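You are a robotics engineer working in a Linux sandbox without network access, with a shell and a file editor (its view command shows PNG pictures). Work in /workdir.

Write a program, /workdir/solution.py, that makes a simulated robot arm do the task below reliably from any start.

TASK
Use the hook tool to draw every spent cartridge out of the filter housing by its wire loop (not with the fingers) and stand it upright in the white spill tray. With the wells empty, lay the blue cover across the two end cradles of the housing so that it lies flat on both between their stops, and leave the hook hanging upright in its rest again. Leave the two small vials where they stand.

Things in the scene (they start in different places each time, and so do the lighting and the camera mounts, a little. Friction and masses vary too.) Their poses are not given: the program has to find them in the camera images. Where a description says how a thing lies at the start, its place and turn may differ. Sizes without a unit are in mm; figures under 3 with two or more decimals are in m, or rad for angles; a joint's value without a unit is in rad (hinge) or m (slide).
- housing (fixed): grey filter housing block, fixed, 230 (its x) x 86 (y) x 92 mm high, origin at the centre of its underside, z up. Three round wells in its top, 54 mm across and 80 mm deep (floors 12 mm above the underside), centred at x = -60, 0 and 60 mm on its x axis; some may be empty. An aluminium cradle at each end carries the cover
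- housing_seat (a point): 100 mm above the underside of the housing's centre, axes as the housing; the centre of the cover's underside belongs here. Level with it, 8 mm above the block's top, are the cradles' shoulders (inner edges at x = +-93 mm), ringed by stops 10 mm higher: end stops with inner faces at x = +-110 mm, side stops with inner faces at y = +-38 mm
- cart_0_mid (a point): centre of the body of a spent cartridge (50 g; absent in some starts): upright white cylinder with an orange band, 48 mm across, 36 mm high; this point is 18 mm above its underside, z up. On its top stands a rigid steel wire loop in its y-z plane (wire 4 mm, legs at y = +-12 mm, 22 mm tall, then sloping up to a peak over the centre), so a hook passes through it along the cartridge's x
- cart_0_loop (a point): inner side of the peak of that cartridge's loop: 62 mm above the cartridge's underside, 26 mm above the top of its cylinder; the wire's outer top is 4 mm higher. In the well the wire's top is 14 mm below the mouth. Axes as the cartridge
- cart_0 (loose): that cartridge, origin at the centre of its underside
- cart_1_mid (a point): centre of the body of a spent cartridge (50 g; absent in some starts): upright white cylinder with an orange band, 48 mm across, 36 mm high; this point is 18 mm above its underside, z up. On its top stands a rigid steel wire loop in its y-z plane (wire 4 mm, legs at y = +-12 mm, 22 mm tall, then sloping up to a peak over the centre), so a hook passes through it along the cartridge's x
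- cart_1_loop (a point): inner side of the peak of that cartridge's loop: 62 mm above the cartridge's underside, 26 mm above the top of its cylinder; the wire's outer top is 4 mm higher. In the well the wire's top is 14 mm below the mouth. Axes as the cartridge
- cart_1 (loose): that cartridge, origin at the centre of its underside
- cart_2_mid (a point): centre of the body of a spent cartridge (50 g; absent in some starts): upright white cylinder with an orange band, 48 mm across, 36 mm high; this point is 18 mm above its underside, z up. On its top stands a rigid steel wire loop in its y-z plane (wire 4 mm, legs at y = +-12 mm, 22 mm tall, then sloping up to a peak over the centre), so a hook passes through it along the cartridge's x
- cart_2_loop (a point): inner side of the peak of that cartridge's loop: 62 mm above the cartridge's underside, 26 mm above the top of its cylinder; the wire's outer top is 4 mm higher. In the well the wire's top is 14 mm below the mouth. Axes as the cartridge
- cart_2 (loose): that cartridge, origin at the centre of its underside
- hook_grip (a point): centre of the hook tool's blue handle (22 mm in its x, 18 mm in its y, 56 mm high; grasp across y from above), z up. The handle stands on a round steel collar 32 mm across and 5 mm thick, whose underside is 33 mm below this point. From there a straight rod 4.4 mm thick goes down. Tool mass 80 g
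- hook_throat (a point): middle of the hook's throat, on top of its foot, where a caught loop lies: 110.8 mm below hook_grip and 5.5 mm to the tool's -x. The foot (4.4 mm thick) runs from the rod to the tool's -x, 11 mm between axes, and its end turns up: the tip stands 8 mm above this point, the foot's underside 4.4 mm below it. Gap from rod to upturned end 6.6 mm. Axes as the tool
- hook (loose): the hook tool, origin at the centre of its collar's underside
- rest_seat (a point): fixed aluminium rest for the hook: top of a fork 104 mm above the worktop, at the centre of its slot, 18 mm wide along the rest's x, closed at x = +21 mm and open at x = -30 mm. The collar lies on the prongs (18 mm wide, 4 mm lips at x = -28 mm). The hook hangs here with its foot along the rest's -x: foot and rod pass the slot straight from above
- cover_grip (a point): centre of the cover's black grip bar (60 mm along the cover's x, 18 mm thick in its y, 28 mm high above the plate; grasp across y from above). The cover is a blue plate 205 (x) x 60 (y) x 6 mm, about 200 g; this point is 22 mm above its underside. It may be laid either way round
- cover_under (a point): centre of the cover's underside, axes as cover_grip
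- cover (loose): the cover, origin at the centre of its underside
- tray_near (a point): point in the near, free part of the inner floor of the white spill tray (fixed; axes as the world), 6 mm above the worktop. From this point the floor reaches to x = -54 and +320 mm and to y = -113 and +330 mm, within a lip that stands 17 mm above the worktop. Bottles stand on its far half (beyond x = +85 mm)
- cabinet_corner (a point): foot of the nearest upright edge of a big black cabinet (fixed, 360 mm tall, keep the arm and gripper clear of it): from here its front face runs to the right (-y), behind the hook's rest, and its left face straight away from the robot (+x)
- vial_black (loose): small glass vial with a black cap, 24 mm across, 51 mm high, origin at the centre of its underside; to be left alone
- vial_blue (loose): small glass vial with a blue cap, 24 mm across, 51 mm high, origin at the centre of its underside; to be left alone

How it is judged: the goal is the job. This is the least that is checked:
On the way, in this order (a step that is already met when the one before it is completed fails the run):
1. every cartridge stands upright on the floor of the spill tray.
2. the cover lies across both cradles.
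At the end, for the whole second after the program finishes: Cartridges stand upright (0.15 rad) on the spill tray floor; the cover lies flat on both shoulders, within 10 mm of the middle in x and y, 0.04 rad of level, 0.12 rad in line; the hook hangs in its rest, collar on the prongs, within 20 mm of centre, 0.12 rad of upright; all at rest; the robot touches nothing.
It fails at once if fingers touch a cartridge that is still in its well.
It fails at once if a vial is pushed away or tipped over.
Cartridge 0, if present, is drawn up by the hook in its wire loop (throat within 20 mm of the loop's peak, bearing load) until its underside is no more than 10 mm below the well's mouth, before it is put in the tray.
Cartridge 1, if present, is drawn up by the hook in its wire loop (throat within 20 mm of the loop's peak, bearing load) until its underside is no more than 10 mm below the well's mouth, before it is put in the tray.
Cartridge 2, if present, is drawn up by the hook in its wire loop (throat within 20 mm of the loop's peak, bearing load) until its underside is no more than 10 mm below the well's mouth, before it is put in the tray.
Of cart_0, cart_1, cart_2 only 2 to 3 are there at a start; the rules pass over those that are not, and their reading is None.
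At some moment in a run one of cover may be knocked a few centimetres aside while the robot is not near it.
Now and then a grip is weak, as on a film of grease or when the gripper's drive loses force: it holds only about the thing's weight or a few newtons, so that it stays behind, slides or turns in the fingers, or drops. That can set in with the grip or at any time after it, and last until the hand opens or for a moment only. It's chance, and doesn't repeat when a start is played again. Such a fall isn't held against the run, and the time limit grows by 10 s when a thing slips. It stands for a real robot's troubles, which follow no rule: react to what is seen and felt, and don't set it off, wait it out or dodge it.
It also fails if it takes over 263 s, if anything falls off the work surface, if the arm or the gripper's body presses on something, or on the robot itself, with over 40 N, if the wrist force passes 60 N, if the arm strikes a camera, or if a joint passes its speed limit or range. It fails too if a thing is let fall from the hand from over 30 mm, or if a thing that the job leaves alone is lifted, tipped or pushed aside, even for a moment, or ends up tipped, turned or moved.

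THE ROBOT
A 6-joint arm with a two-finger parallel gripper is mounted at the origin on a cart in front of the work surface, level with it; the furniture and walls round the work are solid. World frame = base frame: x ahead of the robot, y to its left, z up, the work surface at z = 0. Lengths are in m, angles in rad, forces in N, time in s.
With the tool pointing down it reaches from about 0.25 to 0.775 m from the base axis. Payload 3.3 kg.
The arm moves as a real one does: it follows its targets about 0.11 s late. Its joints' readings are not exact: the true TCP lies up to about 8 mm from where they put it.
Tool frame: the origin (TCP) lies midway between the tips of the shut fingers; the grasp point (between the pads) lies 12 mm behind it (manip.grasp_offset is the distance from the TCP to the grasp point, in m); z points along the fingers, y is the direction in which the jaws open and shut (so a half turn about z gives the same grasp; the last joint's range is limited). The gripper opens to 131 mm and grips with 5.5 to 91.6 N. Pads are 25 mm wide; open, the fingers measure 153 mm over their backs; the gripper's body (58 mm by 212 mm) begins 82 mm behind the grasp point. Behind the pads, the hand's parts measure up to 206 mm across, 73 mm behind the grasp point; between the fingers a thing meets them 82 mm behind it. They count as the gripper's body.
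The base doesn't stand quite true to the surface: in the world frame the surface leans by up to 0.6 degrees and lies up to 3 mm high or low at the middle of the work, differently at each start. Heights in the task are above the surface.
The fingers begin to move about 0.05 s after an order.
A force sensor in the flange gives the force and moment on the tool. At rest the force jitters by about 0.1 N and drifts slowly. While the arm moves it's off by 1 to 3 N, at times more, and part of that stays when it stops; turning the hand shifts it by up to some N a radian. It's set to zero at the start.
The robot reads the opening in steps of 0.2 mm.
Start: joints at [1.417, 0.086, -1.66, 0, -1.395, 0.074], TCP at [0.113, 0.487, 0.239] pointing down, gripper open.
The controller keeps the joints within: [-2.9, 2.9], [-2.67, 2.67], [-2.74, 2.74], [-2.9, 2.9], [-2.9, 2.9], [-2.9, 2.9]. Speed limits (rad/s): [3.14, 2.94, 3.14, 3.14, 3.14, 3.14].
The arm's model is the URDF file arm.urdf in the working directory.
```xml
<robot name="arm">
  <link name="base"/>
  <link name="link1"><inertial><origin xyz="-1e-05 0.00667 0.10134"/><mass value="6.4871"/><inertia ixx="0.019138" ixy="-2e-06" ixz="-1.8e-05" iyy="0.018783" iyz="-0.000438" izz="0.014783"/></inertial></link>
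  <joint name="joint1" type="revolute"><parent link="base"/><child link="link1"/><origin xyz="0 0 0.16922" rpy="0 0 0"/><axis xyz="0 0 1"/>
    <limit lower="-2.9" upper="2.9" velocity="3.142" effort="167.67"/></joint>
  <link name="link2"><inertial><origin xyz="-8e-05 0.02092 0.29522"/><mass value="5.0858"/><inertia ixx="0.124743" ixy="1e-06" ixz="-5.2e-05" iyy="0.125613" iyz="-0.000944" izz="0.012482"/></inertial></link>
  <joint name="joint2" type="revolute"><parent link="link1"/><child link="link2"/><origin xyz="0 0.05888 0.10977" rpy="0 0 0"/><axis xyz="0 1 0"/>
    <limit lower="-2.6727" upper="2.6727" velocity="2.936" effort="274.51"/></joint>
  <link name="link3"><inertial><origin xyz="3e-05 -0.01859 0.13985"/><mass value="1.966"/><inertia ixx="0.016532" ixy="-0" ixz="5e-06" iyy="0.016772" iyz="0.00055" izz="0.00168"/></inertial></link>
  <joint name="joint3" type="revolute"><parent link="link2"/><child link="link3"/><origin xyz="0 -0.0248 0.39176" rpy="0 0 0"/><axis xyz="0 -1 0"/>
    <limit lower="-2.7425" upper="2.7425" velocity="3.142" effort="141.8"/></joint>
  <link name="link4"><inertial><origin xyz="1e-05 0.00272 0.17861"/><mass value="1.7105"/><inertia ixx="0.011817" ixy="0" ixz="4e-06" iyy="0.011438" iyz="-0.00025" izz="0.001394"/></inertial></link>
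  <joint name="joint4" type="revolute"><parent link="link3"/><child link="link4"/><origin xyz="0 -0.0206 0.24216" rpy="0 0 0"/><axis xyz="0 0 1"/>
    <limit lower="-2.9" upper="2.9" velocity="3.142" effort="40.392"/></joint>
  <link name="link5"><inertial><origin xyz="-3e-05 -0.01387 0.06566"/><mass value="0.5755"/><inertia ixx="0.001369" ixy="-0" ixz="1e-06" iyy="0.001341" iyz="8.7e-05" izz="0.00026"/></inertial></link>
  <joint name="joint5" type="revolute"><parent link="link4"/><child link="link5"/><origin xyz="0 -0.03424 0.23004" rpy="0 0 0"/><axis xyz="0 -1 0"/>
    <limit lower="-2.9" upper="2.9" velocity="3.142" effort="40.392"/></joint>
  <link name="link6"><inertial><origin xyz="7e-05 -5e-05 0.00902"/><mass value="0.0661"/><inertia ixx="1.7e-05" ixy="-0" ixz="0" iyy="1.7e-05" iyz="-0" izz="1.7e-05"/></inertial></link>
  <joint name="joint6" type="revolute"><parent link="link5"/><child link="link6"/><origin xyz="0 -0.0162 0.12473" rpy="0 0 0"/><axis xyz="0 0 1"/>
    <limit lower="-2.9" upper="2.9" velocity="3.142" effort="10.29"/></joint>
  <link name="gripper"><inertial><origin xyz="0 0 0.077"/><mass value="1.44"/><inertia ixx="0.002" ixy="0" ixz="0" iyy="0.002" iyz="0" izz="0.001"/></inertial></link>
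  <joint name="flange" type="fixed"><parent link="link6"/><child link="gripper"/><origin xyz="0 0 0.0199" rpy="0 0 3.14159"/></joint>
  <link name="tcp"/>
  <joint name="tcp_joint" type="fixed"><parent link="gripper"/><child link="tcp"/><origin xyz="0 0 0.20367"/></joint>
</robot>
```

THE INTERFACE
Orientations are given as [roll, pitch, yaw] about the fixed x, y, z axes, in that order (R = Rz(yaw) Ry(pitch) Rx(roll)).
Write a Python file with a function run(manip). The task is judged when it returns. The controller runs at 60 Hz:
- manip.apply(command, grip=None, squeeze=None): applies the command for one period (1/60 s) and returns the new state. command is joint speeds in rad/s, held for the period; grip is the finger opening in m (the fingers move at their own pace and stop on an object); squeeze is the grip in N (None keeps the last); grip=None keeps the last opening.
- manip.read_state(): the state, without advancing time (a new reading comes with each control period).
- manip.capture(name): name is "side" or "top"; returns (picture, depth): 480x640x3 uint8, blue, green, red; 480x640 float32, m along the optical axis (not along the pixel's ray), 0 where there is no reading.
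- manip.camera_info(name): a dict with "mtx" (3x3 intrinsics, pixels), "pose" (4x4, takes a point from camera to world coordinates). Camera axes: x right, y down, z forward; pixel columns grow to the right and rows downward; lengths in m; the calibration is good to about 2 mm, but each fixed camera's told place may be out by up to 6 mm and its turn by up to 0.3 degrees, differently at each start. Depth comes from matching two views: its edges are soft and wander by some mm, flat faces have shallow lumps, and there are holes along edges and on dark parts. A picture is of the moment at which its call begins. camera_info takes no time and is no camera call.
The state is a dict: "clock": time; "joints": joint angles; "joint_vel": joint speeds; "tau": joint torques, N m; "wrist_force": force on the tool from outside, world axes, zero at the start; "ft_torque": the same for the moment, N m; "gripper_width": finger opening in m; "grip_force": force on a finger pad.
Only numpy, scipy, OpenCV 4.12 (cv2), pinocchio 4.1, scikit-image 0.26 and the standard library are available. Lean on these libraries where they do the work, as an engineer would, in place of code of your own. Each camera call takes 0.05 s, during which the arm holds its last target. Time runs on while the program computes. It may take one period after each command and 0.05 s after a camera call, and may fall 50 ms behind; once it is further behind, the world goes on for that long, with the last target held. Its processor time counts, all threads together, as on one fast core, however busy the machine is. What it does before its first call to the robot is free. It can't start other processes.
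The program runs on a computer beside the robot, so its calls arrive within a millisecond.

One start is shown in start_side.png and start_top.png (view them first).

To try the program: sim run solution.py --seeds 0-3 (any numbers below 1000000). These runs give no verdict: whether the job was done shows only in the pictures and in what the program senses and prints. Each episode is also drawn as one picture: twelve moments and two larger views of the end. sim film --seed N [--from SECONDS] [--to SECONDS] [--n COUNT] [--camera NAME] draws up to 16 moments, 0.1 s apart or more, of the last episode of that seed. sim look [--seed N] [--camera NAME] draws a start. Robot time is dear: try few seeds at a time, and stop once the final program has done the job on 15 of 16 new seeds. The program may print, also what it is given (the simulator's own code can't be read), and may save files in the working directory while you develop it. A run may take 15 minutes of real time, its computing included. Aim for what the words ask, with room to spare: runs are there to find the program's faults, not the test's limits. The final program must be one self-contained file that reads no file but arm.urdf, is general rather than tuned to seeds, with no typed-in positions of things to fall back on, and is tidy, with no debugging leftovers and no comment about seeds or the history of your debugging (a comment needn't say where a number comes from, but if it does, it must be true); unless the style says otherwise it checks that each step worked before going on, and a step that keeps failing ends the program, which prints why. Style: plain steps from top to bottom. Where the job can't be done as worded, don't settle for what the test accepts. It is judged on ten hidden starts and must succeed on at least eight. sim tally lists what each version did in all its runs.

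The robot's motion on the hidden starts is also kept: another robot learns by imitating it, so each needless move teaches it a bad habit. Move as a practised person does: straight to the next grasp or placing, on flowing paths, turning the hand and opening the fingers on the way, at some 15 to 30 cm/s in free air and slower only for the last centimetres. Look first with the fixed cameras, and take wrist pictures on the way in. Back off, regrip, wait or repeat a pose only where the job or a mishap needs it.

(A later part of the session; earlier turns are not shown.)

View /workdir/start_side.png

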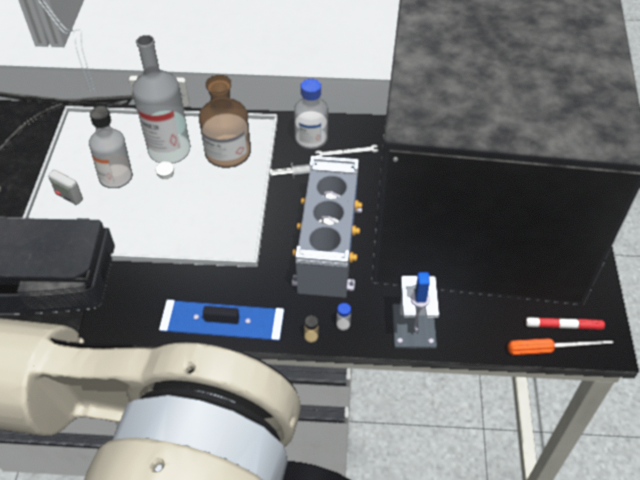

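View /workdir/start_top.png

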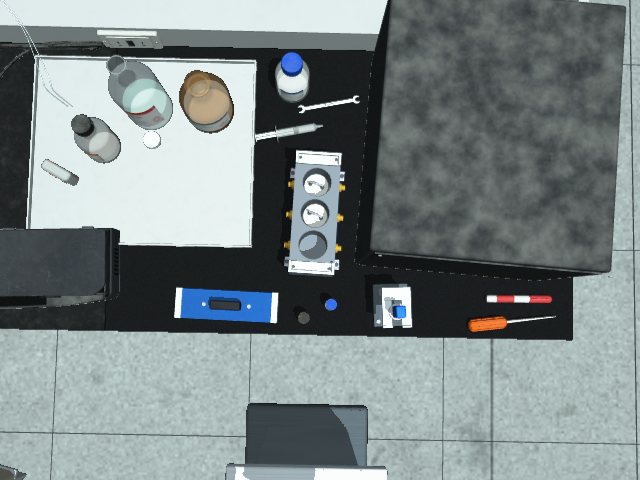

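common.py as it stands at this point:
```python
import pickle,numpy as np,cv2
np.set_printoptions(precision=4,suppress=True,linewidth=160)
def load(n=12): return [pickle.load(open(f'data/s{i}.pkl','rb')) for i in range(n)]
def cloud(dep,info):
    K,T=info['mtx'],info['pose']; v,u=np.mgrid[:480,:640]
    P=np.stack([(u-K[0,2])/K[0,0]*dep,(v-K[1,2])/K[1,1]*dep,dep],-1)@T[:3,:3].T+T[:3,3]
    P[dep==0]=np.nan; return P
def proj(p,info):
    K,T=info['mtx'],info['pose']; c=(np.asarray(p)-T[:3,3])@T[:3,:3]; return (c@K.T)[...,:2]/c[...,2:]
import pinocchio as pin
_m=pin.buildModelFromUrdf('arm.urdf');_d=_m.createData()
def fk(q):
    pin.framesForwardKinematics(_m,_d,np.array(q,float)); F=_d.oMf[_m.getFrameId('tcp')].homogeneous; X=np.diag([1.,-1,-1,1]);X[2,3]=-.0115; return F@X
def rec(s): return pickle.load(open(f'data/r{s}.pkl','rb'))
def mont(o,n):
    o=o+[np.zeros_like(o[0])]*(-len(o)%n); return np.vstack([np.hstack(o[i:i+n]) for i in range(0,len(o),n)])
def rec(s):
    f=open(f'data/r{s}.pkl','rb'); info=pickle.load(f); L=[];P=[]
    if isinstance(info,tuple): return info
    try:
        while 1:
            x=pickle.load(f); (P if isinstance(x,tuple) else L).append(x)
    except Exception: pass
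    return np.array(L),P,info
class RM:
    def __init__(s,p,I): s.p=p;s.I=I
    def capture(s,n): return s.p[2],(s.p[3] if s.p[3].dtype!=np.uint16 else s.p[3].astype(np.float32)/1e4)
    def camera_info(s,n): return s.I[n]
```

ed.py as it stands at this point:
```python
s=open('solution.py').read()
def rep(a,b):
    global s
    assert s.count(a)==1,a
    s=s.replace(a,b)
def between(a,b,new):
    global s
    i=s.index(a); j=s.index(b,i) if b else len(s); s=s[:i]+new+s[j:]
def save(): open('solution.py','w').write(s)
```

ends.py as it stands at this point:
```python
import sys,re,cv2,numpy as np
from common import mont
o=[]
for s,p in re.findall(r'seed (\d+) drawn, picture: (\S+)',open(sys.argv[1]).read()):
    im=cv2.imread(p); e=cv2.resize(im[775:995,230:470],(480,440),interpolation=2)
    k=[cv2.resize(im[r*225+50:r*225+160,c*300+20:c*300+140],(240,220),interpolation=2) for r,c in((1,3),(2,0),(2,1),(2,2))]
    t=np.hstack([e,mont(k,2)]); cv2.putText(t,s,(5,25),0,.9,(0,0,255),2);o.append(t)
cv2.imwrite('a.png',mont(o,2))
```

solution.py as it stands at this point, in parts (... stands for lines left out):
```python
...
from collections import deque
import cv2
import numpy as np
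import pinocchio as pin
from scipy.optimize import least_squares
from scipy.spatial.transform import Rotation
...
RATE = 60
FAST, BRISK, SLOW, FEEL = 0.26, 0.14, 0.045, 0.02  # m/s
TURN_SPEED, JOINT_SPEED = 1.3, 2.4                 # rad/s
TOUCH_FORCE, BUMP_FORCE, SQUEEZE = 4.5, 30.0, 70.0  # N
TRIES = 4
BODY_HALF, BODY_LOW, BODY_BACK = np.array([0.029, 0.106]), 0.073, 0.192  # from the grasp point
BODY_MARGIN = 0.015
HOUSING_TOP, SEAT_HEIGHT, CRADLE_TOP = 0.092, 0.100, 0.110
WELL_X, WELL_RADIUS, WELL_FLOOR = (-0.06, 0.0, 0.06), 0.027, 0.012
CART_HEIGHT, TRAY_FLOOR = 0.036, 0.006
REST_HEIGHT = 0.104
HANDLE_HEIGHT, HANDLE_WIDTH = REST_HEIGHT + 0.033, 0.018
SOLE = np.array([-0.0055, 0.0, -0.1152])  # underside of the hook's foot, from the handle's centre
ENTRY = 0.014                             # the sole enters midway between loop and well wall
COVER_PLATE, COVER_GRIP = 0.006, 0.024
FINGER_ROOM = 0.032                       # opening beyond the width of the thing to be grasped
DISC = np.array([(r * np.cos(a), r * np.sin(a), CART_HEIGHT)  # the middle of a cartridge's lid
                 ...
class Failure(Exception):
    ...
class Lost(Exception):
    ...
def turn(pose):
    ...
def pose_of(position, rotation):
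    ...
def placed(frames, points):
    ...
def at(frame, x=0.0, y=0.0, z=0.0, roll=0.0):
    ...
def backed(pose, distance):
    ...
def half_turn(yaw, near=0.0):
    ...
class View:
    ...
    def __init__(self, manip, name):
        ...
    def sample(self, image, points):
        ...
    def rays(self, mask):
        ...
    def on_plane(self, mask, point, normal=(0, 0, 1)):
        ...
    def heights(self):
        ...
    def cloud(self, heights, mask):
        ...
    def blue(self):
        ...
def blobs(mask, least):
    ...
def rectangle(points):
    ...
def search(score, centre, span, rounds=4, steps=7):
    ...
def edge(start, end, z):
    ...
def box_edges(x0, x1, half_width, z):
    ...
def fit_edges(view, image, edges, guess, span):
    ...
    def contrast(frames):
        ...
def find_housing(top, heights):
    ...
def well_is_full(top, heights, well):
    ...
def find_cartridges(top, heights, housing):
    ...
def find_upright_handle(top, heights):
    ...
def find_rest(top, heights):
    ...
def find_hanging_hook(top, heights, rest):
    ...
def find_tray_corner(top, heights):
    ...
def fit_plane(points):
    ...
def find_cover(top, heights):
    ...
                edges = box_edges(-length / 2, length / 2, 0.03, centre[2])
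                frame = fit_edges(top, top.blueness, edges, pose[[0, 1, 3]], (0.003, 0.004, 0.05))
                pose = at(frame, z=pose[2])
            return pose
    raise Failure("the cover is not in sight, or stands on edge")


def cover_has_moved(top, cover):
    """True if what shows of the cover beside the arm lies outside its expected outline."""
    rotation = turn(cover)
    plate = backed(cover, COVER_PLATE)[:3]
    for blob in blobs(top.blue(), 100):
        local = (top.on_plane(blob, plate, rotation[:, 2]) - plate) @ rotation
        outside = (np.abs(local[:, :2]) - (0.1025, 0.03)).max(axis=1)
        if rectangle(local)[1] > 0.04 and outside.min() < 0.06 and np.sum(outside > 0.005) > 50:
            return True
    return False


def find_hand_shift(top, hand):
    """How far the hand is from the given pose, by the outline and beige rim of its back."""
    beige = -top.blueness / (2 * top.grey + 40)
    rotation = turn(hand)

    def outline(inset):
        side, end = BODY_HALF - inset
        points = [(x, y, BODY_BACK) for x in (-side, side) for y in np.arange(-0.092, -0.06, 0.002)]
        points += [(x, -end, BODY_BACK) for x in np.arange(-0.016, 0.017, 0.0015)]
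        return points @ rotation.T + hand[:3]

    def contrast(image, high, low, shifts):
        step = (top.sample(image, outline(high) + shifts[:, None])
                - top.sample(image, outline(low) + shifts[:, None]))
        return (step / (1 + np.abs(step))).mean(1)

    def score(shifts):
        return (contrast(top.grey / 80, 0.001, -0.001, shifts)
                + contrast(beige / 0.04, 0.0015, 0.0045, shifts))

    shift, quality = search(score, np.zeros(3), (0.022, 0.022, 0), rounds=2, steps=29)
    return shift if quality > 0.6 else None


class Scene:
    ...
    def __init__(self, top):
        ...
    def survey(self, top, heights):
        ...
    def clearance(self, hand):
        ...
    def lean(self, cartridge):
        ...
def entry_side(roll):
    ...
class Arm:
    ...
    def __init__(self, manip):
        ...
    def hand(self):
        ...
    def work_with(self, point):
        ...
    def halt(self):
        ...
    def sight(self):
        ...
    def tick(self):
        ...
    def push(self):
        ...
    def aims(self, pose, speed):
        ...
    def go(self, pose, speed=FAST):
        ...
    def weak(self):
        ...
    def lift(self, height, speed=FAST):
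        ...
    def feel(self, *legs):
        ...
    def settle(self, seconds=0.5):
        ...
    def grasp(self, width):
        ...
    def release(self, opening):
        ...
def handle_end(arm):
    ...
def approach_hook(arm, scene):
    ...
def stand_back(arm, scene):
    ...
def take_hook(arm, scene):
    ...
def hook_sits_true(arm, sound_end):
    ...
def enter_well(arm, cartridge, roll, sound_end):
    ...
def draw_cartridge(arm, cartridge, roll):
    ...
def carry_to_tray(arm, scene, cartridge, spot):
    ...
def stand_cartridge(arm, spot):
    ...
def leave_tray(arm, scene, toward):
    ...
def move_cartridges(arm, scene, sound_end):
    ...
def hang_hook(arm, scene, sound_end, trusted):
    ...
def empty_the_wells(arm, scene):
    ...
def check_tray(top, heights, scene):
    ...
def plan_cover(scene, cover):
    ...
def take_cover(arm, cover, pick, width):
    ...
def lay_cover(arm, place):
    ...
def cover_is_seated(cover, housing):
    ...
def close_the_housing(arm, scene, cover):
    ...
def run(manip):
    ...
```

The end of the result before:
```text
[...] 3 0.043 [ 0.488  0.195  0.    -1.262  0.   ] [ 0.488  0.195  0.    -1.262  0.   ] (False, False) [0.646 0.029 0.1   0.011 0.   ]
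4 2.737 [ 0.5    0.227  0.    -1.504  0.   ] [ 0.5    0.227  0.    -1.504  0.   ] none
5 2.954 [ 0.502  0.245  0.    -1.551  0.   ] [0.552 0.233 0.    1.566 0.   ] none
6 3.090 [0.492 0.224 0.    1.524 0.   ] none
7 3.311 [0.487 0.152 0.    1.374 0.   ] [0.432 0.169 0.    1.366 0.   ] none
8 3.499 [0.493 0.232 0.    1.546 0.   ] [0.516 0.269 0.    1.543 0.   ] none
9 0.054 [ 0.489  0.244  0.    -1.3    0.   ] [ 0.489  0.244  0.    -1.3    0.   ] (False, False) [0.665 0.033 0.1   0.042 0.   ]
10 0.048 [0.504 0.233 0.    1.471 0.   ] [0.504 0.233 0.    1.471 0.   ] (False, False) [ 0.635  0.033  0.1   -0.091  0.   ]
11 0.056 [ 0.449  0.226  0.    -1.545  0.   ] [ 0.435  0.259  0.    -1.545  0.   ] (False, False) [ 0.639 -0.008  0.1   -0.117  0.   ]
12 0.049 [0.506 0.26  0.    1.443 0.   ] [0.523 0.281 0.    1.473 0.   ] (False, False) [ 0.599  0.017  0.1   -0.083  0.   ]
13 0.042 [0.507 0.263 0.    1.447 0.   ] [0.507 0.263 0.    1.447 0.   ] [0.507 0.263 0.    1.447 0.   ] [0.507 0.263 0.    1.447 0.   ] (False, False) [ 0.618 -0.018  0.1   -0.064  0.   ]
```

```bash
cd /workdir; python3 - <<'E'
from common import *
from solution import *
o=[]
for sd in (11,12,3):
    L,P,I=rec(sd); T=[p for p in P if p[0]=='top']; t=View(RM(T[0],I),'top'); c=find_cover(t,t.heights())
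    for p in T:
        F=fk(p[1]['joints'])[:3,3]
        if F[1]>.12 and F[2]<.15:
            im=p[2].copy(); cv2.polylines(im,[proj(placed(c[[0,1,3]],[(.1025,.03,0),(-.1025,.03,0),(-.1025,-.03,0),(.1025,-.03,0)]),I['top']).astype(np.int32)],1,(0,0,255))
            o.append(cv2.resize(im[200:400,60:300],None,fx=2.5,fy=2.5))
cv2.imwrite('a.png',np.hstack(o))
E
```

View /workdir/a.png

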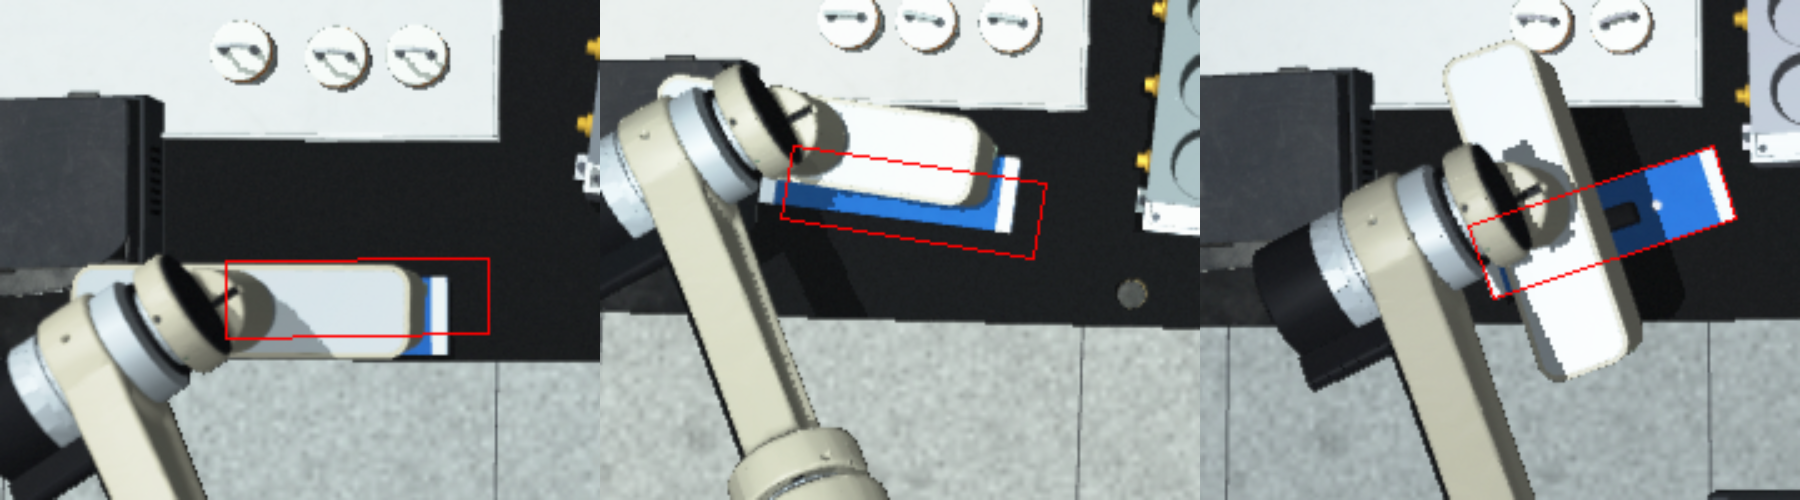

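```bash
cd /workdir; python3 - <<'E'
from ed import *
between("def cover_has_moved","def find_hand_shift",'''def cover_has_moved(top, cover):
    """True if blue plate or bare worktop shows where the cover's white right end should be."""
    ends = [[(x, y, COVER_PLATE) for y in np.linspace(-0.025, 0.025, 20)] for x in (-0.097, 0.097)]
    strip = min(ends @ turn(cover).T + cover[:3], key=lambda points: points[:, 1].mean())
    wrong = top.blue() | (top.grey < 55) & (top.heights() < 0.02)
    return top.sample(wrong.astype(np.float32), strip).mean() > 0.25


''')
save()
E
python3 - <<'E'
from common import *
from solution import *
for sd in (0,1,2,3,9,10,11,12,13):
    L,P,I=rec(sd); T=[p for p in P if p[0]=='top']
    for p in T:
        F=fk(p[1]['joints'])[:3,3]; top=View(RM(p,I),'top')
        if p is T[0] or (F[1]<-.1 and p[1]['gripper_width']>.025 and p[1]['clock']>15):
            c=find_cover(top,top.heights()); first=c if p is T[0] else first
        elif F[1]>.12 and F[2]<.15: print(sd,cover_has_moved(top,c),cover_has_moved(top,first),[int(cover_has_moved(top,c+(.025*np.cos(a),.025*np.sin(a),0,0,0,0))) for a in np.arange(8)*np.pi/4])
E
sim run solution.py --seeds 200-207 | tee b2.txt | grep -v -e drawn -e printed:;  python3 ends.py b2.txt
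```

View /workdir/a.png

```text
0 False False [1, 1, 1, 1, 0, 1, 1, 1]
1 False False [0, 0, 0, 0, 0, 1, 1, 1]
2 False False [1, 0, 0, 1, 1, 1, 1, 1]
3 False False [1, 1, 1, 1, 1, 1, 1, 1]
9 False False [1, 0, 0, 1, 1, 1, 1, 1]
10 False False [0, 0, 0, 0, 0, 0, 0, 0]
11 False True [1, 0, 0, 0, 0, 1, 1, 1]
12 False True [1, 0, 1, 1, 1, 1, 1, 1]
13 False False [0, 1, 0, 1, 1, 1, 1, 1]
seed 200: ran (44.01 s, 0.17 s of it while the program computed)
  peaks (forces smoothed over 0.04 s; joint_speed as a share of its limit): {'wrist_N': 21.23, 'joint_speed': 0.52}
    done: cartridges in the tray, cover seated, hook in its rest
seed 201: ran (43.47 s, 0.13 s of it while the program computed)
  peaks (forces smoothed over 0.04 s; joint_speed as a share of its limit): {'wrist_N': 20.16, 'joint_speed': 0.51}
    done: cartridges in the tray, cover seated, hook in its rest
seed 202: ran (35.14 s, 0.19 s of it while the program computed)
  peaks (forces smoothed over 0.04 s; joint_speed as a share of its limit): {'wrist_N': 19.91, 'joint_speed': 0.55}
    done: cartridges in the tray, cover seated, hook in its rest
seed 203: ran (35.68 s, 0.11 s of it while the program computed)
  peaks (forces smoothed over 0.04 s; joint_speed as a share of its limit): {'wrist_N': 19.57, 'joint_speed': 0.55}
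    done: cartridges in the tray, cover seated, hook in its rest
seed 204: ran (35.03 s, 0.12 s of it while the program computed)
  peaks (forces smoothed over 0.04 s; joint_speed as a share of its limit): {'wrist_N': 20.58, 'joint_speed': 0.54}
    done: cartridges in the tray, cover seated, hook in its rest
seed 205: ran (42.58 s, 0.16 s of it while the program computed)
  peaks (forces smoothed over 0.04 s; joint_speed as a share of its limit): {'wrist_N': 20.76, 'joint_speed': 0.31}
    done: cartridges in the tray, cover seated, hook in its rest
seed 206: ran (43.37 s, 0.18 s of it while the program computed)
  peaks (forces smoothed over 0.04 s; joint_speed as a share of its limit): {'wrist_N': 20.27, 'joint_speed': 0.52}
    done: cartridges in the tray, cover seated, hook in its rest
seed 207: ran (44.14 s, 0.12 s of it while the program computed)
  peaks (forces smoothed over 0.04 s; joint_speed as a share of its limit): {'wrist_N': 20.44, 'joint_speed': 0.5}
    done: cartridges in the tray, cover seated, hook in its rest
8 run
```

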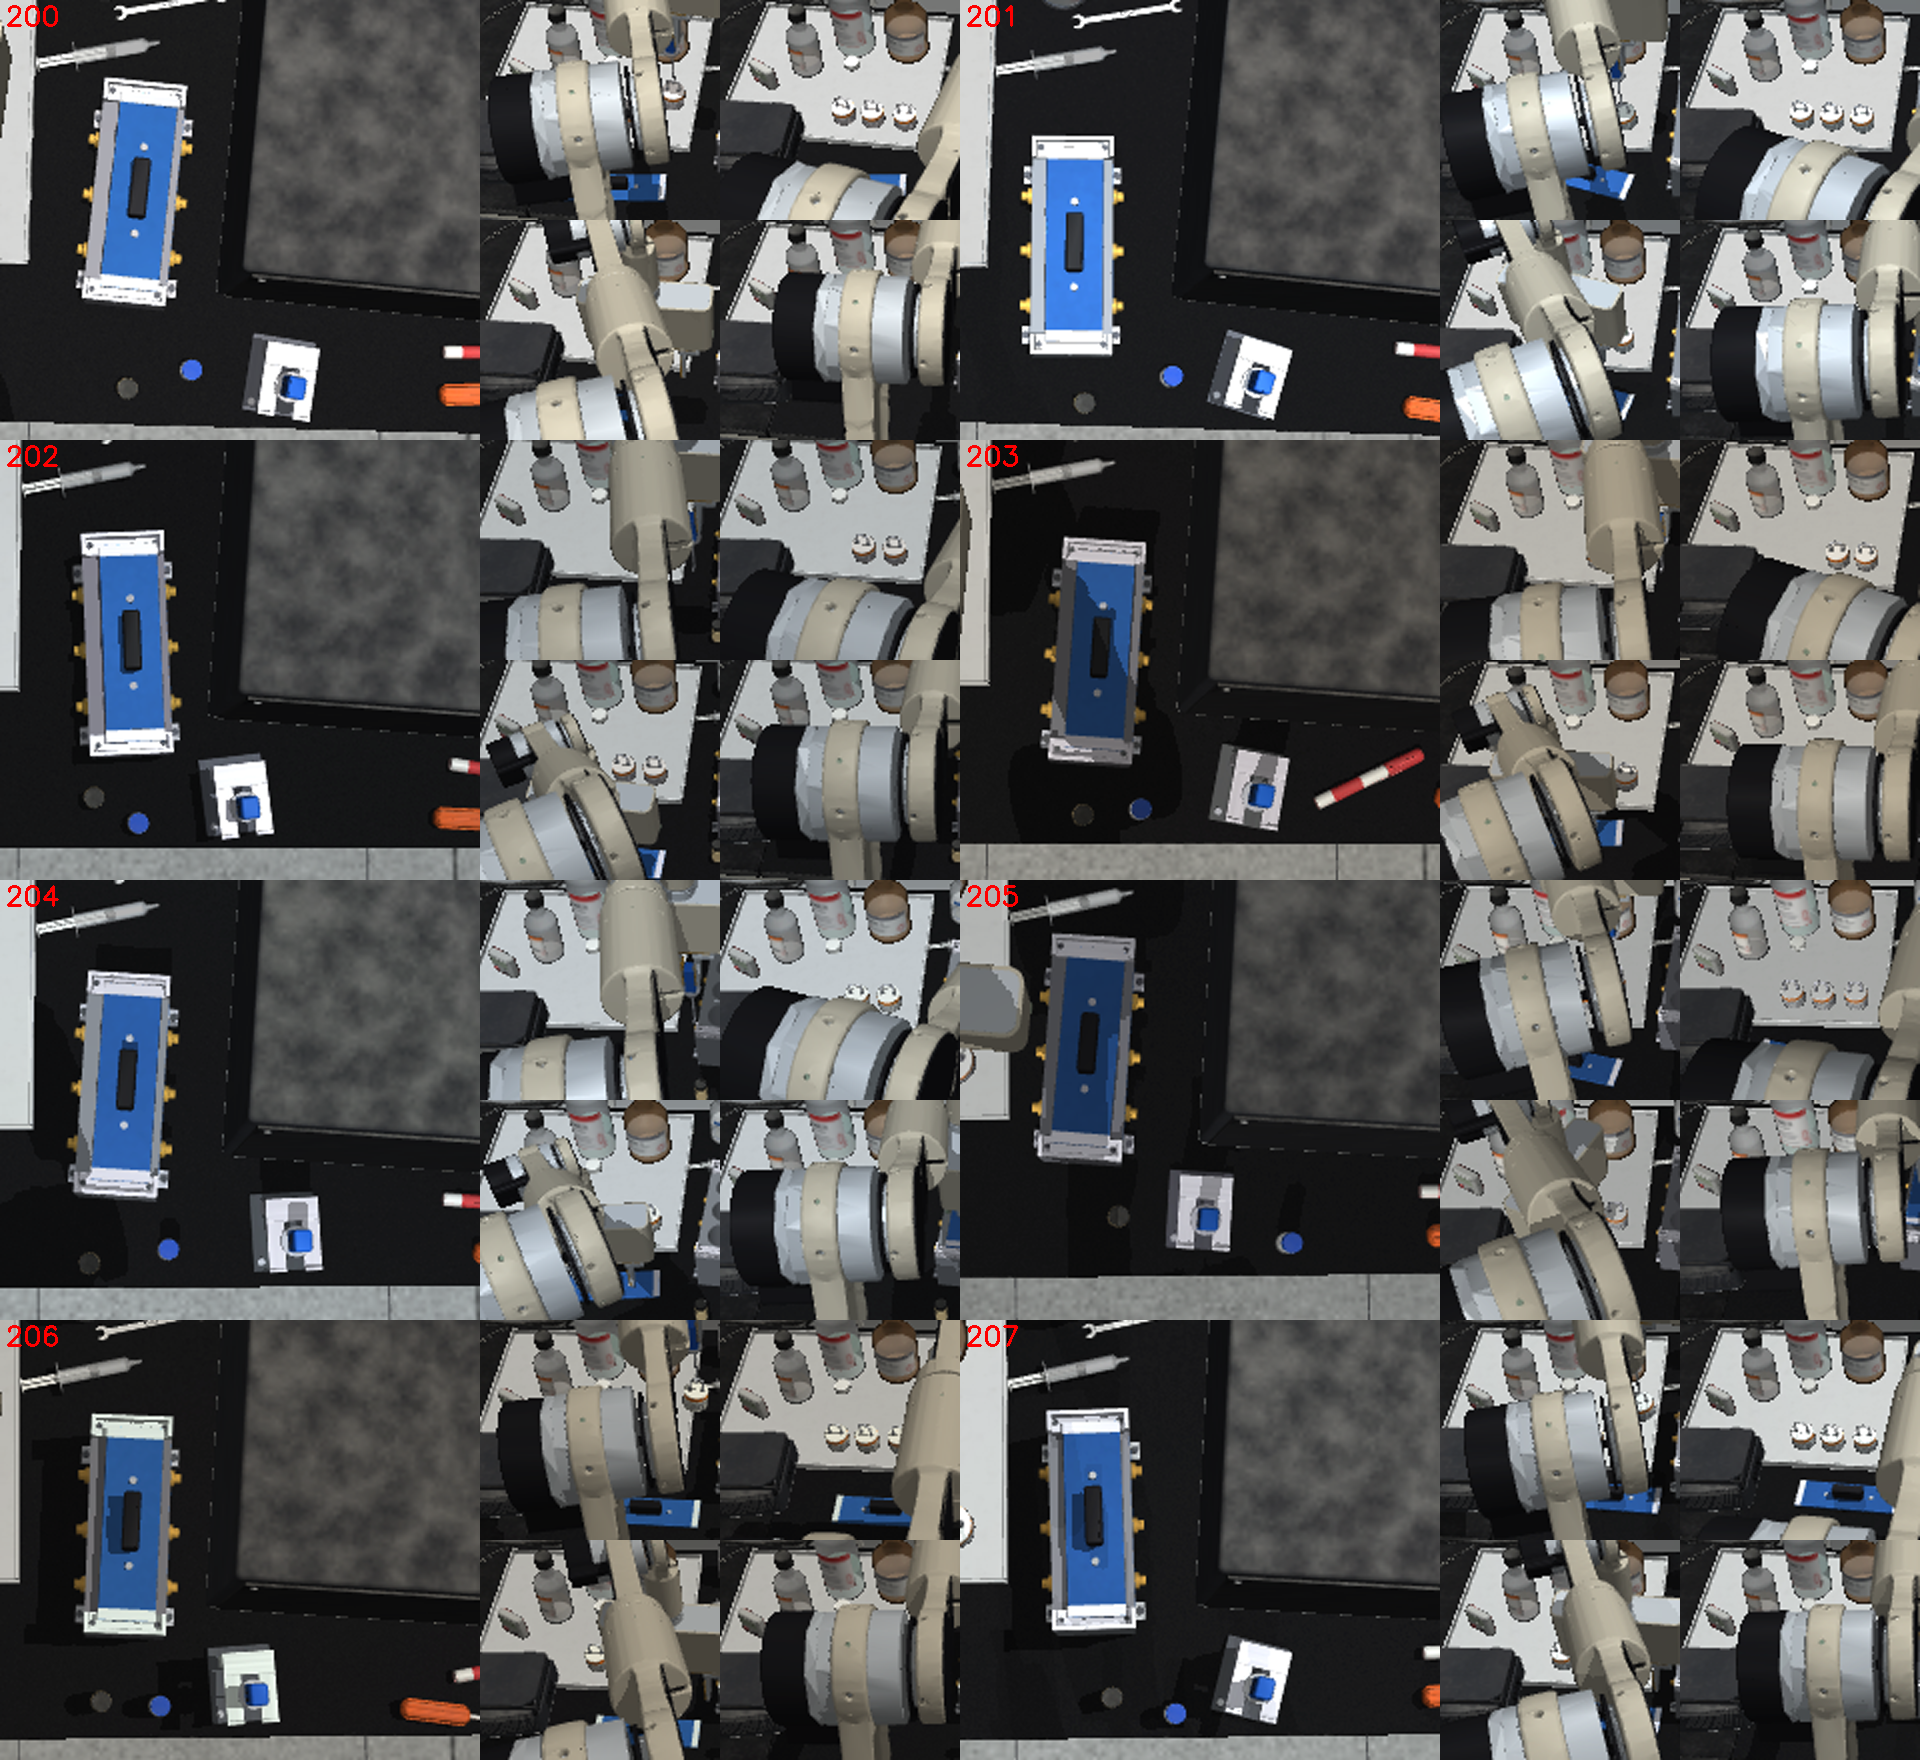

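```bash
cd /workdir; sim run solution.py --seeds 208-215 | tee b3.txt | grep -v -e drawn -e printed:;  python3 ends.py b3.txt
```

View /workdir/a.png

```text
seed 208: ran (36.09 s, 0.12 s of it while the program computed)
  peaks (forces smoothed over 0.04 s; joint_speed as a share of its limit): {'wrist_N': 20.96, 'joint_speed': 0.33}
    done: cartridges in the tray, cover seated, hook in its rest
seed 209: ran (35.52 s, 0.15 s of it while the program computed)
  peaks (forces smoothed over 0.04 s; joint_speed as a share of its limit): {'wrist_N': 20.79, 'joint_speed': 0.54}
    done: cartridges in the tray, cover seated, hook in its rest
seed 210: ran (36.38 s, 0.18 s of it while the program computed)
  peaks (forces smoothed over 0.04 s; joint_speed as a share of its limit): {'wrist_N': 20.0, 'joint_speed': 0.5}
    done: cartridges in the tray, cover seated, hook in its rest
seed 211: ran (44.58 s, 0.15 s of it while the program computed)
  peaks (forces smoothed over 0.04 s; joint_speed as a share of its limit): {'wrist_N': 20.92, 'joint_speed': 0.55}
    done: cartridges in the tray, cover seated, hook in its rest
seed 212: ran (35.73 s, 0.17 s of it while the program computed)
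  peaks (forces smoothed over 0.04 s; joint_speed as a share of its limit): {'wrist_N': 21.46, 'joint_speed': 0.51}
    the grip sags: setting the load back to grip again
    done: cartridges in the tray, cover seated, hook in its rest
seed 213: ran (30.46 s, 0.12 s of it while the program computed)
  peaks (forces smoothed over 0.04 s; joint_speed as a share of its limit): {'wrist_N': 26.66, 'joint_speed': 0.37}
    stopped: the hand has run into something
seed 214: ran (34.35 s, 0.15 s of it while the program computed)
  peaks (forces smoothed over 0.04 s; joint_speed as a share of its limit): {'wrist_N': 21.62, 'joint_speed': 0.54}
    done: cartridges in the tray, cover seated, hook in its rest
seed 215: ran (36.4 s, 0.12 s of it while the program computed)
  peaks (forces smoothed over 0.04 s; joint_speed as a share of its limit): {'wrist_N': 19.54, 'joint_speed': 0.52}
    the grip sags: setting the load back to grip again
    done: cartridges in the tray, cover seated, hook in its rest
8 run
```

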